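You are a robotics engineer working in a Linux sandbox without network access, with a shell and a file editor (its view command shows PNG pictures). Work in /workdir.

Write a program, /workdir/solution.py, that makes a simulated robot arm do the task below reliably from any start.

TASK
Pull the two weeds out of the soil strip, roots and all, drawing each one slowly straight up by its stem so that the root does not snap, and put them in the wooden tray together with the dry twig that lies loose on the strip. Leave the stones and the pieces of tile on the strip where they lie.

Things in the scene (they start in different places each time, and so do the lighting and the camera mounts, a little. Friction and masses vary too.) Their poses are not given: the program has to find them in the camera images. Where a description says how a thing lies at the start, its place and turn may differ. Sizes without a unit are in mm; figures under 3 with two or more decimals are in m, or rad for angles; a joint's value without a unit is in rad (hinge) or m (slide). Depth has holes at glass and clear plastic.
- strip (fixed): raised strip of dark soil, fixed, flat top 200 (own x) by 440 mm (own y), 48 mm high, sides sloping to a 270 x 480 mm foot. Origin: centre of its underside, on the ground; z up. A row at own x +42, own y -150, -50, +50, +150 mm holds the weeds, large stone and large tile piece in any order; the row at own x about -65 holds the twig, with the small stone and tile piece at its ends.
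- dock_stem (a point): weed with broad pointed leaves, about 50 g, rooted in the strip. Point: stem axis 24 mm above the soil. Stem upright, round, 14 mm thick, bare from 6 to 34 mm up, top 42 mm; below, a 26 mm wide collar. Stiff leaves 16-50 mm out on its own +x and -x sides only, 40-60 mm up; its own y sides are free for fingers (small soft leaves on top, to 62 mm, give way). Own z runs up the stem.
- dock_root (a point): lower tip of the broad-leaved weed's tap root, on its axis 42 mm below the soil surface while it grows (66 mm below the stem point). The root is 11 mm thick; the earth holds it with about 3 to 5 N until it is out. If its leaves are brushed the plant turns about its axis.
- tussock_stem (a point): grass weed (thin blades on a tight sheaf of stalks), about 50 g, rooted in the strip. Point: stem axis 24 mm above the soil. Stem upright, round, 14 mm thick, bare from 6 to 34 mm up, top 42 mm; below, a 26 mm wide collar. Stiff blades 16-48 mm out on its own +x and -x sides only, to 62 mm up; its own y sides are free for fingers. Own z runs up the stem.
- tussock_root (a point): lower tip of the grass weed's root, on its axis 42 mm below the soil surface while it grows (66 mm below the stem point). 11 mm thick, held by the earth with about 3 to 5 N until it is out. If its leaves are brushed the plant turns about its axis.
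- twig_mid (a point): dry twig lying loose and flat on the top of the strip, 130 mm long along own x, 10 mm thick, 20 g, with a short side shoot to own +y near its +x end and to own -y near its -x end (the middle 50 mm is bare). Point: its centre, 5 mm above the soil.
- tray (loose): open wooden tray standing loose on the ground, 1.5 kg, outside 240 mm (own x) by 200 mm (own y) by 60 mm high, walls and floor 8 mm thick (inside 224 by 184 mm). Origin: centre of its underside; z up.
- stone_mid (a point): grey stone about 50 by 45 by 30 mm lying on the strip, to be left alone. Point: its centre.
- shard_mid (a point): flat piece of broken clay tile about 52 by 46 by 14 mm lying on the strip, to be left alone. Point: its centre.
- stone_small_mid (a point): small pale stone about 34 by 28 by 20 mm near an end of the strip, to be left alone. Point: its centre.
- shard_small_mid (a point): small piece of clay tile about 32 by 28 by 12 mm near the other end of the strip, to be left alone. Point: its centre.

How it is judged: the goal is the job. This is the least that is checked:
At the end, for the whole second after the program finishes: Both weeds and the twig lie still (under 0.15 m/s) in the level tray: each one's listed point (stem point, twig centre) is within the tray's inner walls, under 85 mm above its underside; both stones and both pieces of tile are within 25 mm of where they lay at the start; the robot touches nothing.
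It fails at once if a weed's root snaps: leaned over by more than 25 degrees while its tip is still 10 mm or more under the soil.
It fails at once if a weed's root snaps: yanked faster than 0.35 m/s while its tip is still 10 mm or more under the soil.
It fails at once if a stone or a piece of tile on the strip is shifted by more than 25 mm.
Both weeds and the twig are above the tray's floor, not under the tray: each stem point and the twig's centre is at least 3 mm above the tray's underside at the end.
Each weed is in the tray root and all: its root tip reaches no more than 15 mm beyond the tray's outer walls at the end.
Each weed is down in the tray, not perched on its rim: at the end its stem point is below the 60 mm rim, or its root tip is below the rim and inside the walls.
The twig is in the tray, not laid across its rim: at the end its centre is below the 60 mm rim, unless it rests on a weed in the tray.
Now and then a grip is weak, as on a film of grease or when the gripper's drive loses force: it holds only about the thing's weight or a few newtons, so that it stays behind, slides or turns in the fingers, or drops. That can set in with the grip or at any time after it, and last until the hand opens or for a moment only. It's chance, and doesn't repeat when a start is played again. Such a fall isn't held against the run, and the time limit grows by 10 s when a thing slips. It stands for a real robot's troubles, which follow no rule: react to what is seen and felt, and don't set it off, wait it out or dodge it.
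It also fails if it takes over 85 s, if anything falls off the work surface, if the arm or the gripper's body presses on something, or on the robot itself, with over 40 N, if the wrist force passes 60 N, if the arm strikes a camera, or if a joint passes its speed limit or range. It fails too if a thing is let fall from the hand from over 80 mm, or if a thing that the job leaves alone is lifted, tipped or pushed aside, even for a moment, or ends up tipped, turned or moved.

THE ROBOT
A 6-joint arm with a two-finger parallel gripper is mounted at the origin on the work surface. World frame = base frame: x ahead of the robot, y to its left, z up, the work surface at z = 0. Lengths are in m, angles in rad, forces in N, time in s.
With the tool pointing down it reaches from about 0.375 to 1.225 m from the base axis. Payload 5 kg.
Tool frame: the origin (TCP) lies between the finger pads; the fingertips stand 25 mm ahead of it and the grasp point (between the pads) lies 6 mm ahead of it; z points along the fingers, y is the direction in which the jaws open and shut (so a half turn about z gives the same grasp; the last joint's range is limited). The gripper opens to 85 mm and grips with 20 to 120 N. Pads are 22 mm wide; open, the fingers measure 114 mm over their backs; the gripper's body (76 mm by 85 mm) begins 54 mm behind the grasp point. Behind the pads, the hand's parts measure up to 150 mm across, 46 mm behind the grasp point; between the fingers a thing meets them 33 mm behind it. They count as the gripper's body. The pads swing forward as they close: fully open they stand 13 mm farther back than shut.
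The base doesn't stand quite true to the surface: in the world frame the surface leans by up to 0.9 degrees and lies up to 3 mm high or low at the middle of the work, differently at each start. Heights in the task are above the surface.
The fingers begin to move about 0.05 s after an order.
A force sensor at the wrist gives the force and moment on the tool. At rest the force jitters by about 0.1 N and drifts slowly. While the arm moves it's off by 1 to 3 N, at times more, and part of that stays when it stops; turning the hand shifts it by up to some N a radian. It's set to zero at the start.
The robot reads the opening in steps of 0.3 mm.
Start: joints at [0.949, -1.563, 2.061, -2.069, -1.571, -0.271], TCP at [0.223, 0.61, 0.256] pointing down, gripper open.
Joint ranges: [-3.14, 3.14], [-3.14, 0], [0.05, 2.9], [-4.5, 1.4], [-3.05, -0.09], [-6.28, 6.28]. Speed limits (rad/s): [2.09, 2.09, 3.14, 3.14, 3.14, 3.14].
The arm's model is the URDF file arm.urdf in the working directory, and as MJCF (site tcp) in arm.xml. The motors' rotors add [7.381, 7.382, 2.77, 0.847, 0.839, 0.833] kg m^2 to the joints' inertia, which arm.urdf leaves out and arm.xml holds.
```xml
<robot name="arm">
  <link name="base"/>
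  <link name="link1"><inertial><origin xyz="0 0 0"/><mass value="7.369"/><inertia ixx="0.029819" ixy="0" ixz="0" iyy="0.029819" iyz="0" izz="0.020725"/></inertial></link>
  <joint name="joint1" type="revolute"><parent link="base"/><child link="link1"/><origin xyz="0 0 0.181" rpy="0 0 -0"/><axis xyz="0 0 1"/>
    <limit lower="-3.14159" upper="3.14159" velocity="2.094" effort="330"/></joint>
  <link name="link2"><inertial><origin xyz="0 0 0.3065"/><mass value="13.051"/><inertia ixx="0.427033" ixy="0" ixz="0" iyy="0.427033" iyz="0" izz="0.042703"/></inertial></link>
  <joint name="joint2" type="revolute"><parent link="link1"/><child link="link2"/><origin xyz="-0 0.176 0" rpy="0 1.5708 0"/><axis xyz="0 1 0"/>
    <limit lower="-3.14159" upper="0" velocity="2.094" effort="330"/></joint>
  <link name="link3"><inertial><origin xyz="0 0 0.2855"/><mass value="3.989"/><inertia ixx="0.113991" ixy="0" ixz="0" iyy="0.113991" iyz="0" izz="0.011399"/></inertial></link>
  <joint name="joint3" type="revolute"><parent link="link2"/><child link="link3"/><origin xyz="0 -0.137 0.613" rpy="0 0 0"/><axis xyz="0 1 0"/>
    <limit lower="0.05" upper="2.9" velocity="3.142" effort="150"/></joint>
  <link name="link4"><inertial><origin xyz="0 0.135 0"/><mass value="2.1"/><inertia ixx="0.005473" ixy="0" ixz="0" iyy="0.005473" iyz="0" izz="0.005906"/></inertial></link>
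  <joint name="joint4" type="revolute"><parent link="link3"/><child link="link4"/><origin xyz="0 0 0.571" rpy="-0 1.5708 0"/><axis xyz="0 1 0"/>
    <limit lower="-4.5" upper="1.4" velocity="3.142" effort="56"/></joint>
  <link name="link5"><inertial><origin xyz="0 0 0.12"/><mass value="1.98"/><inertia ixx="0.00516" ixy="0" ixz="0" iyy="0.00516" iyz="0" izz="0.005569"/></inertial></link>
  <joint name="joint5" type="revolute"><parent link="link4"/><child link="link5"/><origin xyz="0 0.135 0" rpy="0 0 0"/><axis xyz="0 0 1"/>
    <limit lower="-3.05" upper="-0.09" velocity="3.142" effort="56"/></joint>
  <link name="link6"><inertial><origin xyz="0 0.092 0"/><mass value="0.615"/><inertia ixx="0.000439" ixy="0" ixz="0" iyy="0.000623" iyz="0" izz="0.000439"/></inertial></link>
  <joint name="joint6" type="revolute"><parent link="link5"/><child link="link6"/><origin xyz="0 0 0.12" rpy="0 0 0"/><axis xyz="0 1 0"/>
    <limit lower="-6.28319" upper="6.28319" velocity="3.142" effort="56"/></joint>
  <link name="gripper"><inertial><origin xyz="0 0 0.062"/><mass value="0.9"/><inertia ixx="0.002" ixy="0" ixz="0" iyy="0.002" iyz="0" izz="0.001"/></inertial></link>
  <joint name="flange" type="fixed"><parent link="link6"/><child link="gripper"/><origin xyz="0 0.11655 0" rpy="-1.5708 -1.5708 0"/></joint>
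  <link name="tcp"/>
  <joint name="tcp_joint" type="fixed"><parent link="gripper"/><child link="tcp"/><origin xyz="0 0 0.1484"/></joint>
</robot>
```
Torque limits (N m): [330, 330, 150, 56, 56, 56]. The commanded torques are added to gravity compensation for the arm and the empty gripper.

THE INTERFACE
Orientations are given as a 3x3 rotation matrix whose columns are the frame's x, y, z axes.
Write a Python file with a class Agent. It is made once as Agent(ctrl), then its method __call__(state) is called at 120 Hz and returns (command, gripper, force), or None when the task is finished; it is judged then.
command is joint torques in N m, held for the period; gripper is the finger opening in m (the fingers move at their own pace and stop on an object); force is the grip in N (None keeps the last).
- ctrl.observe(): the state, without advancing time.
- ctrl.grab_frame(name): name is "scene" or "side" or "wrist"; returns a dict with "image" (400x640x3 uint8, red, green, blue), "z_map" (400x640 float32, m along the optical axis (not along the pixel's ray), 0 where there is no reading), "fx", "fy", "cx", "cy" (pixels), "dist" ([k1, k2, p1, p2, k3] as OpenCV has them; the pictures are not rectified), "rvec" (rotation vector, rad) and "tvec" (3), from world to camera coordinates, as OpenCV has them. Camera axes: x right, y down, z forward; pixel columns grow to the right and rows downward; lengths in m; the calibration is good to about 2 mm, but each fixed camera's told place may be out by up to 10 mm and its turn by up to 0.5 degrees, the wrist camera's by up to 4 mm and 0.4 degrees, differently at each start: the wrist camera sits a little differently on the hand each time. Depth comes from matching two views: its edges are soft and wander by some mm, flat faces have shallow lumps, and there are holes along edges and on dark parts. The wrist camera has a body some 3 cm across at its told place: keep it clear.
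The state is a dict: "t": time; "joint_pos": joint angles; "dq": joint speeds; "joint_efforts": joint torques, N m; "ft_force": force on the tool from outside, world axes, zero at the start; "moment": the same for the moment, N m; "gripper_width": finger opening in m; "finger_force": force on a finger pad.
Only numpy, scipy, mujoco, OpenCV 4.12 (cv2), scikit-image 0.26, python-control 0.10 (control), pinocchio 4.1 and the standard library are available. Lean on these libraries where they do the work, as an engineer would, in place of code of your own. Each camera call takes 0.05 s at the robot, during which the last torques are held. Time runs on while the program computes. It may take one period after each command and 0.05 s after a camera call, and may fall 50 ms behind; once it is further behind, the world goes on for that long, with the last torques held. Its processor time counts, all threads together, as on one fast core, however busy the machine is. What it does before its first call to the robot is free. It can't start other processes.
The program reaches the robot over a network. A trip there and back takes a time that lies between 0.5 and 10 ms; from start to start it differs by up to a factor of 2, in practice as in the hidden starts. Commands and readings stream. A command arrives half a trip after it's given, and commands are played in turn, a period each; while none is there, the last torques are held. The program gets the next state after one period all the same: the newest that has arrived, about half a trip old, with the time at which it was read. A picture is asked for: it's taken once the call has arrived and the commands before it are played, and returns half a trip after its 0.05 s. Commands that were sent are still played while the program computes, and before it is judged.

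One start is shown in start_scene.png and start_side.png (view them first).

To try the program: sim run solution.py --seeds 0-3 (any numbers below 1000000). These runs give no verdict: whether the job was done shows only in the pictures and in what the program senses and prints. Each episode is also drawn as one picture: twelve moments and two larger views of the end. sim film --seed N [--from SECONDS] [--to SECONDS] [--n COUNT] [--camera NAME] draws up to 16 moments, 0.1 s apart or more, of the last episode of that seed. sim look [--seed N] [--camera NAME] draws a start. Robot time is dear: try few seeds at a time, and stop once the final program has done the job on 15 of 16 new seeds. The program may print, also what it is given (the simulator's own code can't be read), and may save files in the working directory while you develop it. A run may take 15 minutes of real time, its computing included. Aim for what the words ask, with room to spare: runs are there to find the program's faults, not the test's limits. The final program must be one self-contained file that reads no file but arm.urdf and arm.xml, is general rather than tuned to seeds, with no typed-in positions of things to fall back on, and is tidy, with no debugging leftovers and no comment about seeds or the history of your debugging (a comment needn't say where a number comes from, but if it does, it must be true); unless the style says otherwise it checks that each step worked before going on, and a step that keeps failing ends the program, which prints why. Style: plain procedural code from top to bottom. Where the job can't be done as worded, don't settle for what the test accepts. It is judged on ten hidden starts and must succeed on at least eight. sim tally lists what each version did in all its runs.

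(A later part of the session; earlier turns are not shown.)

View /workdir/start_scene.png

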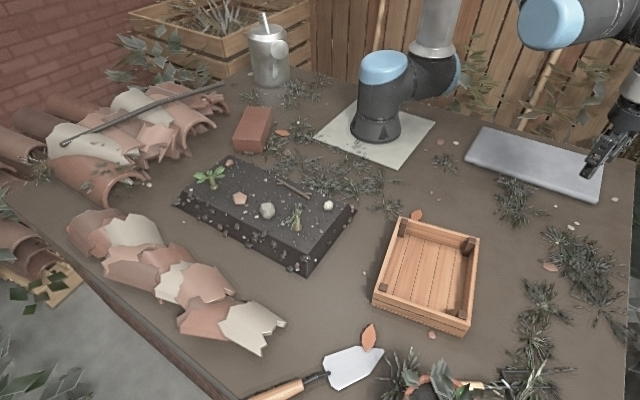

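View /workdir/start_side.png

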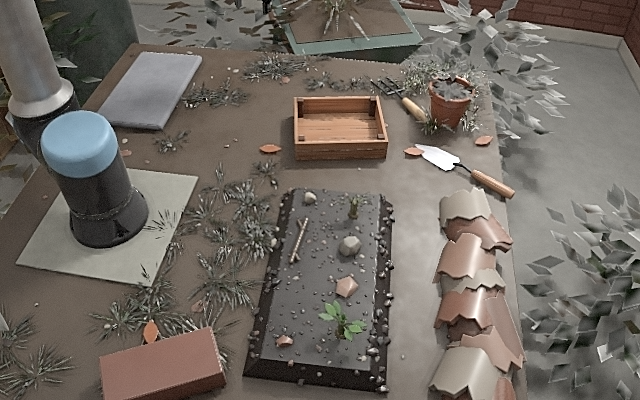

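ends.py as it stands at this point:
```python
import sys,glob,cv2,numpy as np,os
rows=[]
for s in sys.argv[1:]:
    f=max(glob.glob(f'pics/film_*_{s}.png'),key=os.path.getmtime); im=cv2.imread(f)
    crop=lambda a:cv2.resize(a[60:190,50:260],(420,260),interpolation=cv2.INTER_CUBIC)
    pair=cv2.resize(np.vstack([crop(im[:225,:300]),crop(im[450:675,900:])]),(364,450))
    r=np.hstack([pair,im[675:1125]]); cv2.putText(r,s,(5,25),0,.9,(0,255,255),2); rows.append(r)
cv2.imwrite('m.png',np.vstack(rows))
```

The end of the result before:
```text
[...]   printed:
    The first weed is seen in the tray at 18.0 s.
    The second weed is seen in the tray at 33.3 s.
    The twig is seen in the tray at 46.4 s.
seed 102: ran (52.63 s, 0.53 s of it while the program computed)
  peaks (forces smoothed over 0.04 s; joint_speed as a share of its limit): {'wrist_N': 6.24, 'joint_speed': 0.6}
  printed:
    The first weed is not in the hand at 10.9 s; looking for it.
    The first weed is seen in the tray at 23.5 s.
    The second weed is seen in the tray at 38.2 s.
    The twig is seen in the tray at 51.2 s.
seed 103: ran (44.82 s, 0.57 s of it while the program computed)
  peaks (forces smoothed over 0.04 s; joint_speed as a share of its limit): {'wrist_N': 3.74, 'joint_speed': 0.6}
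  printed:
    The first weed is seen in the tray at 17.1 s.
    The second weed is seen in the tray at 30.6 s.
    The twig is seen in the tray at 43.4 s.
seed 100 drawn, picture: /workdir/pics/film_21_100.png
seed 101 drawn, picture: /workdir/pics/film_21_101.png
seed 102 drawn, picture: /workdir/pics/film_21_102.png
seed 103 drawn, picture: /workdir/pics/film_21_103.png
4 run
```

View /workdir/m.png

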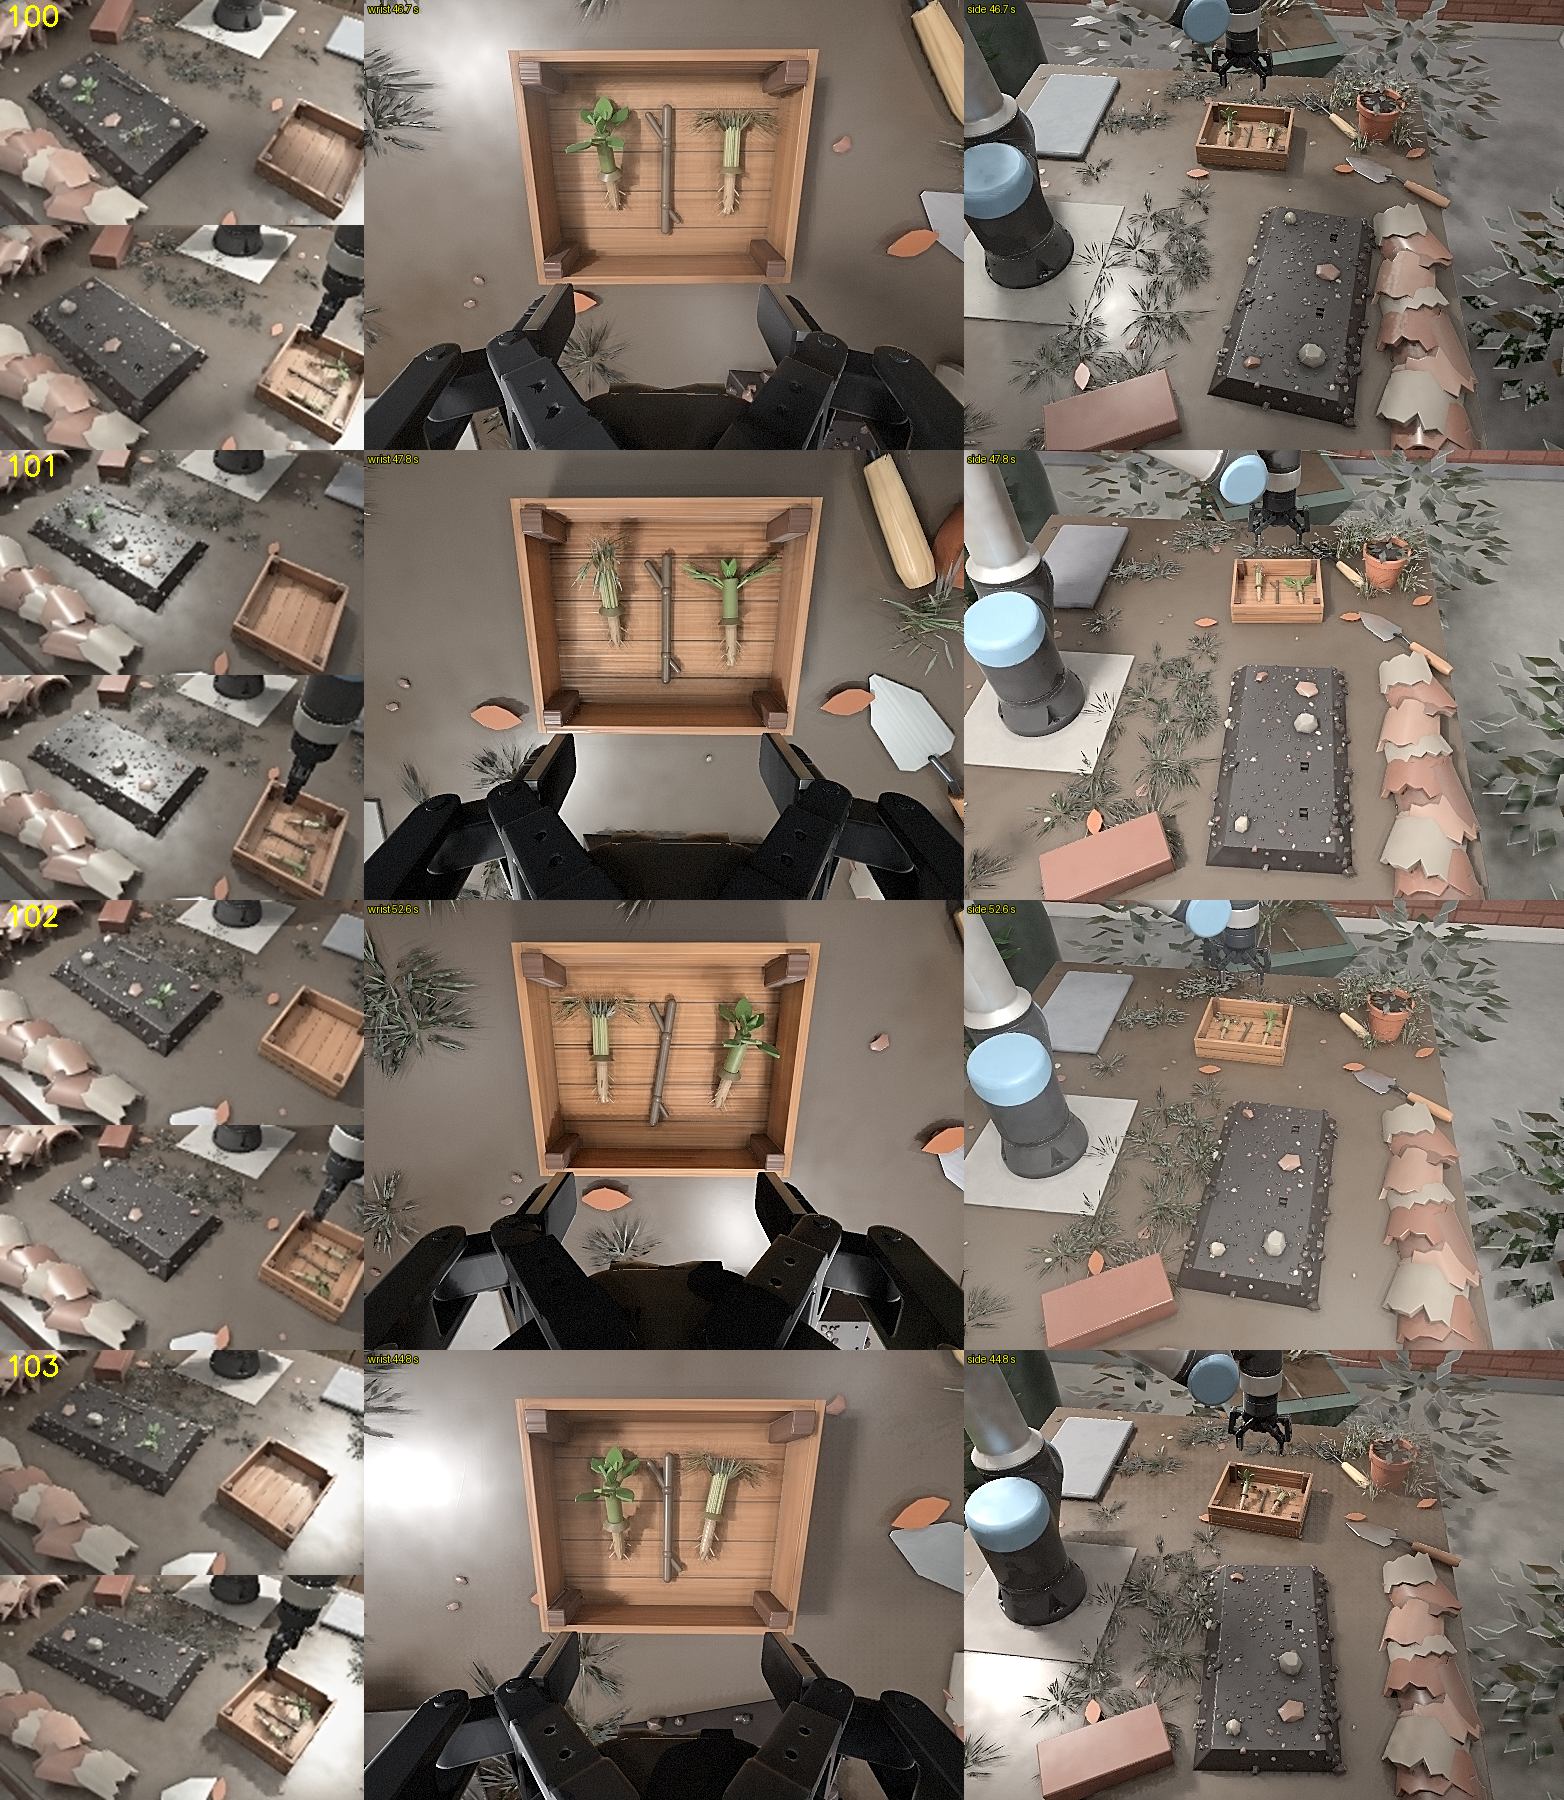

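```bash
cd /workdir; sim run solution.py --seeds 104-107; python3 ends.py 104 105 106 107
```

View /workdir/m.png

```text
seed 104: ran (49.73 s, 0.58 s of it while the program computed)
  peaks (forces smoothed over 0.04 s; joint_speed as a share of its limit): {'wrist_N': 5.22, 'joint_speed': 0.59}
  printed:
    The first weed is seen in the tray at 16.9 s.
    The second weed is seen in the tray at 32.0 s.
    The twig is not in the hand at 37.2 s; looking for it.
    The twig is seen in the tray at 48.4 s.
seed 105: ran (44.76 s, 0.5 s of it while the program computed)
  peaks (forces smoothed over 0.04 s; joint_speed as a share of its limit): {'wrist_N': 3.72, 'joint_speed': 0.6}
  printed:
    The first weed is seen in the tray at 16.6 s.
    The second weed is seen in the tray at 31.2 s.
    The twig is seen in the tray at 43.3 s.
seed 106: ran (46.59 s, 0.56 s of it while the program computed)
  peaks (forces smoothed over 0.04 s; joint_speed as a share of its limit): {'wrist_N': 3.95, 'joint_speed': 0.6}
  printed:
    The first weed is seen in the tray at 17.4 s.
    The second weed is seen in the tray at 31.7 s.
    The twig is seen in the tray at 45.2 s.
seed 107: ran (47.23 s, 0.47 s of it while the program computed)
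  peaks (forces smoothed over 0.04 s; joint_speed as a share of its limit): {'wrist_N': 3.77, 'joint_speed': 0.59}
  printed:
    The first weed is seen in the tray at 17.7 s.
    The second weed is seen in the tray at 32.9 s.
    The twig is seen in the tray at 45.8 s.
seed 104 drawn, picture: /workdir/pics/film_25_104.png
seed 105 drawn, picture: /workdir/pics/film_25_105.png
seed 106 drawn, picture: /workdir/pics/film_25_106.png
seed 107 drawn, picture: /workdir/pics/film_25_107.png
4 run
```

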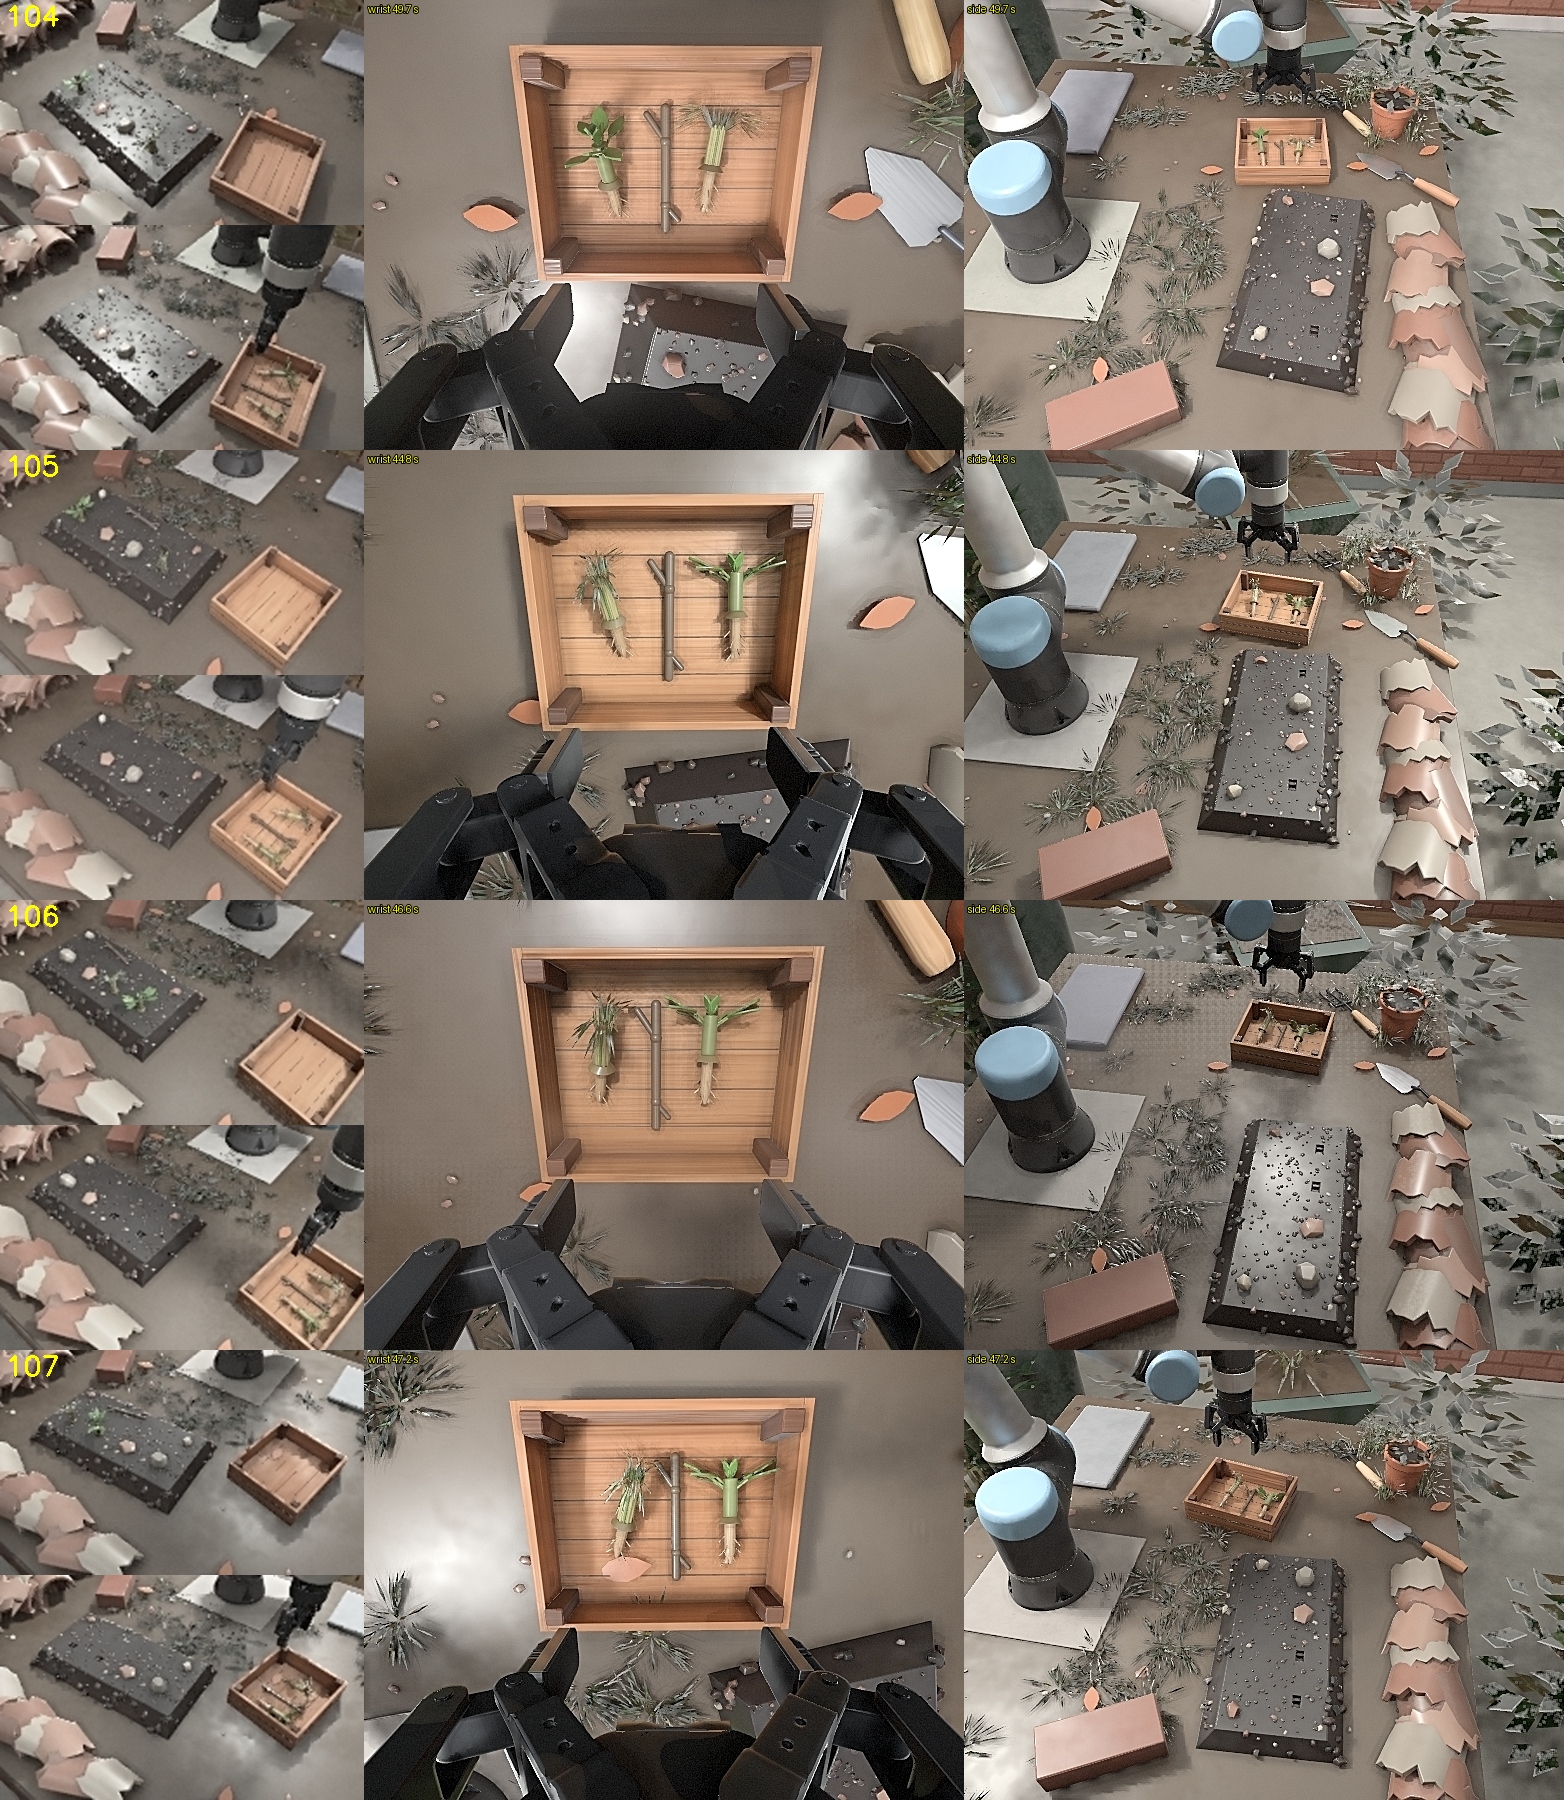

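```bash
cd /workdir; sim run solution.py --seeds 108-111; python3 ends.py 108 109 110 111
```

View /workdir/m.png

```text
seed 108: ran (43.35 s, 0.53 s of it while the program computed)
  peaks (forces smoothed over 0.04 s; joint_speed as a share of its limit): {'wrist_N': 7.44, 'joint_speed': 0.6}
  printed:
    The first weed is seen in the tray at 17.2 s.
    The second weed is seen in the tray at 30.4 s.
    The twig is seen in the tray at 41.9 s.
seed 109: ran (48.58 s, 0.43 s of it while the program computed)
  peaks (forces smoothed over 0.04 s; joint_speed as a share of its limit): {'wrist_N': 3.61, 'joint_speed': 0.58}
  printed:
    The first weed is seen in the tray at 18.1 s.
    The second weed is seen in the tray at 33.6 s.
    The twig is seen in the tray at 47.2 s.
seed 110: ran (45.43 s, 0.51 s of it while the program computed)
  peaks (forces smoothed over 0.04 s; joint_speed as a share of its limit): {'wrist_N': 6.96, 'joint_speed': 0.6}
  printed:
    The first weed is seen in the tray at 17.1 s.
    The second weed is seen in the tray at 31.9 s.
    The twig is seen in the tray at 44.0 s.
seed 111: ran (46.58 s, 0.52 s of it while the program computed)
  peaks (forces smoothed over 0.04 s; joint_speed as a share of its limit): {'wrist_N': 6.4, 'joint_speed': 0.6}
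  printed:
    The first weed is seen in the tray at 17.6 s.
    The second weed is seen in the tray at 32.8 s.
    The twig is seen in the tray at 45.2 s.
seed 108 drawn, picture: /workdir/pics/film_29_108.png
seed 109 drawn, picture: /workdir/pics/film_29_109.png
seed 110 drawn, picture: /workdir/pics/film_29_110.png
seed 111 drawn, picture: /workdir/pics/film_29_111.png
4 run
```

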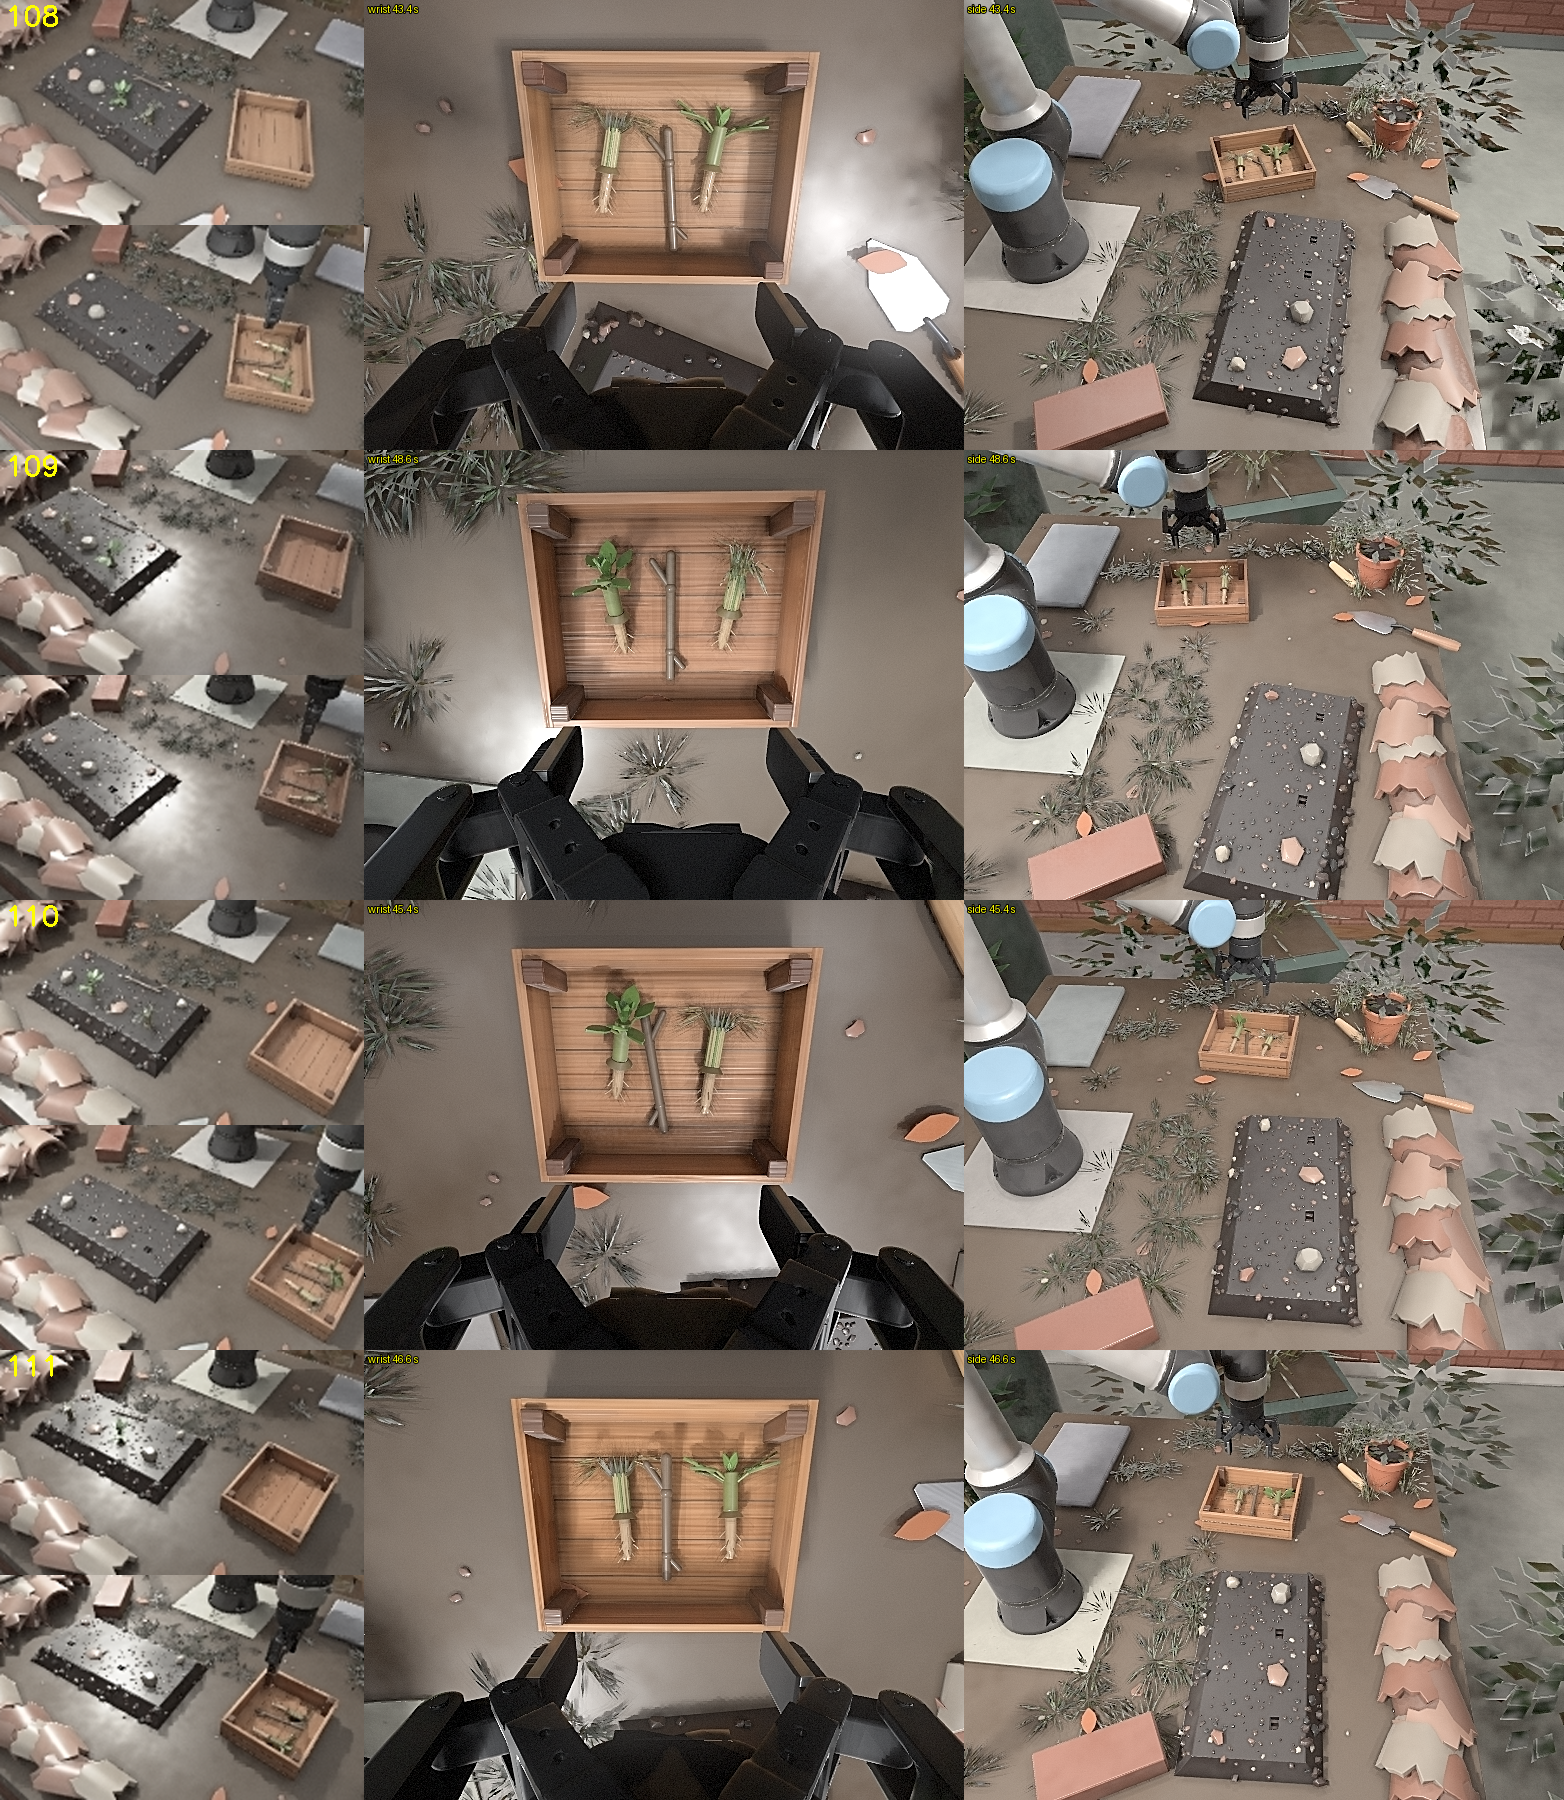

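```bash
cd /workdir; sim run solution.py --seeds 112-115; python3 ends.py 112 113 114 115; sim tally
```

View /workdir/m.png

```text
seed 112: ran (45.11 s, 0.47 s of it while the program computed)
  peaks (forces smoothed over 0.04 s; joint_speed as a share of its limit): {'wrist_N': 3.86, 'joint_speed': 0.58}
  printed:
    The first weed is seen in the tray at 17.0 s.
    The second weed is seen in the tray at 31.1 s.
    The twig is seen in the tray at 43.7 s.
seed 113: ran (44.61 s, 0.47 s of it while the program computed)
  peaks (forces smoothed over 0.04 s; joint_speed as a share of its limit): {'wrist_N': 6.74, 'joint_speed': 0.6}
  printed:
    The first weed is seen in the tray at 16.8 s.
    The second weed is seen in the tray at 30.9 s.
    The twig is seen in the tray at 43.2 s.
seed 114: ran (46.98 s, 0.49 s of it while the program computed)
  peaks (forces smoothed over 0.04 s; joint_speed as a share of its limit): {'wrist_N': 7.41, 'joint_speed': 0.6}
  printed:
    The first weed is seen in the tray at 17.1 s.
    The second weed is seen in the tray at 32.9 s.
    The twig is seen in the tray at 45.6 s.
seed 115: ran (52.61 s, 0.49 s of it while the program computed)
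  peaks (forces smoothed over 0.04 s; joint_speed as a share of its limit): {'wrist_N': 6.47, 'joint_speed': 0.6}
  printed:
    The first weed is not in the hand at 10.8 s; looking for it.
    The first weed is seen in the tray at 23.3 s.
    The second weed is seen in the tray at 38.6 s.
    The twig is seen in the tray at 51.2 s.
seed 112 drawn, picture: /workdir/pics/film_33_112.png
seed 113 drawn, picture: /workdir/pics/film_33_113.png
seed 114 drawn, picture: /workdir/pics/film_33_114.png
seed 115 drawn, picture: /workdir/pics/film_33_115.png
4 run
version 1, probe0.py: 3 runs, on seeds 0-2; peak wrist force 0 N, highest fall 0 mm, largest shift of a thing to be left alone 0 mm
version 2, probe1.py: 1 runs, on seeds 0; peak wrist force 3 N, highest fall 0 mm, largest shift of a thing to be left alone 0 mm
version 3, dev.py: 5 runs, on seeds 0-2; peak wrist force 10 N, highest fall 4 mm, largest shift of a thing to be left alone 0 mm
version 4, inj.py: 8 runs, on seeds 3-8; peak wrist force 15 N, highest fall 84 mm, largest shift of a thing to be left alone 10 mm
version 5, solution.py as it stands: 16 runs, on seeds 100-115; peak wrist force 7 N, highest fall 5 mm, largest shift of a thing to be left alone 0 mm
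```

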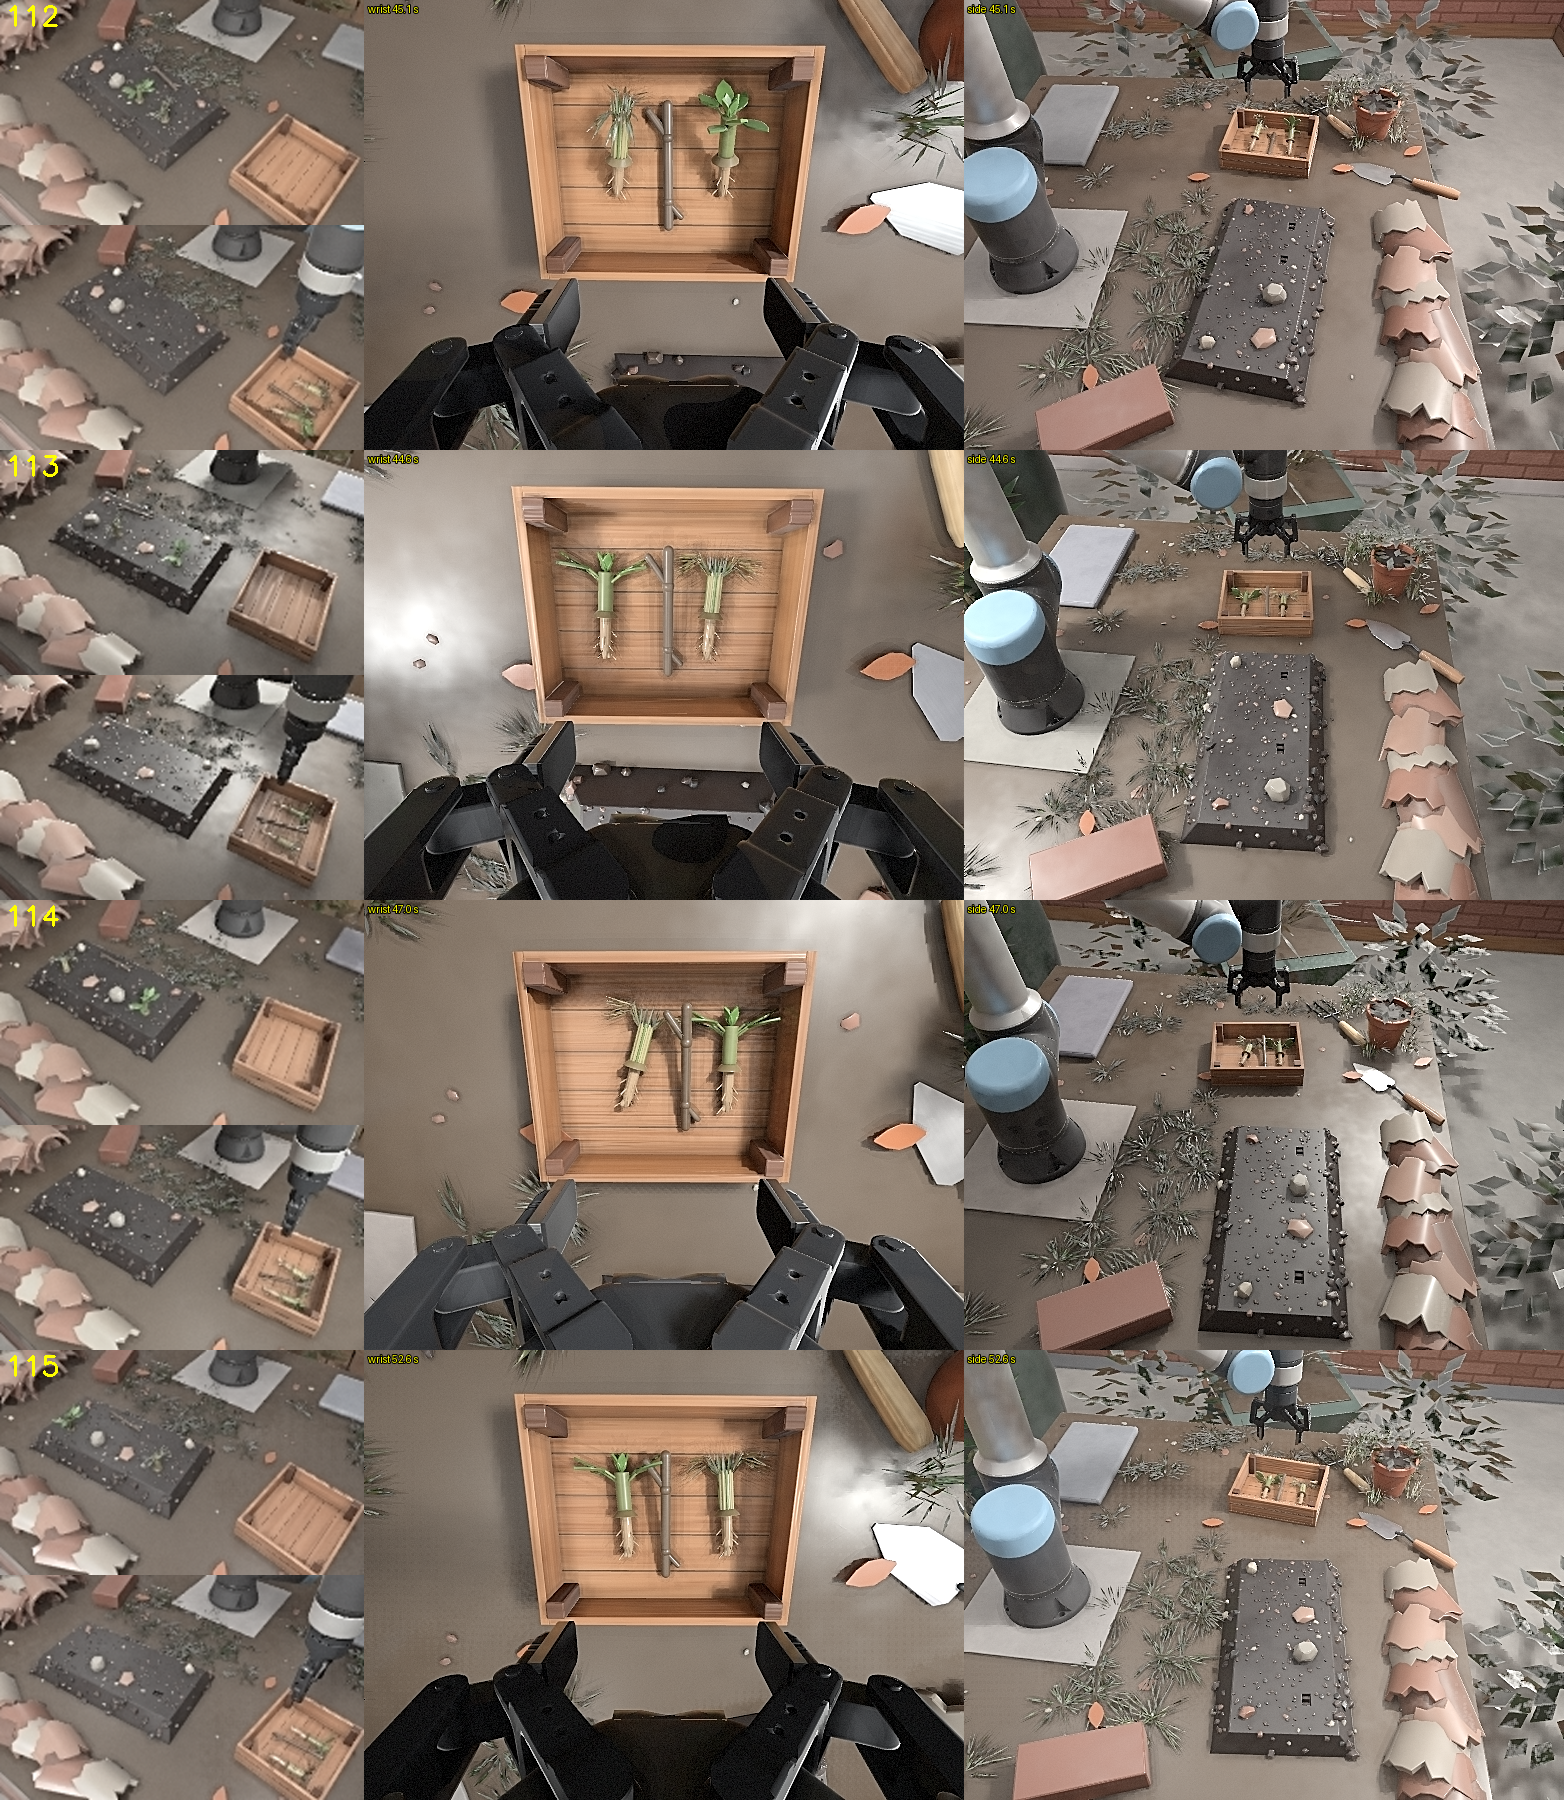

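```bash
cd /workdir; rm -rf d __pycache__ core.py probe?.py dev.py inj.py plan.json rp.py t?.py u.py v2.py mont.py ends.py m.png m2.png; grep -nE "DBG|seed" solution.py; ls; sim tally | tail -1
```

```text
arm.urdf
arm.xml
pics
solution.py
start_scene.png
start_side.png
version 5, solution.py as it stands: 16 runs, on seeds 100-115; peak wrist force 7 N, highest fall 5 mm, largest shift of a thing to be left alone 0 mm
```

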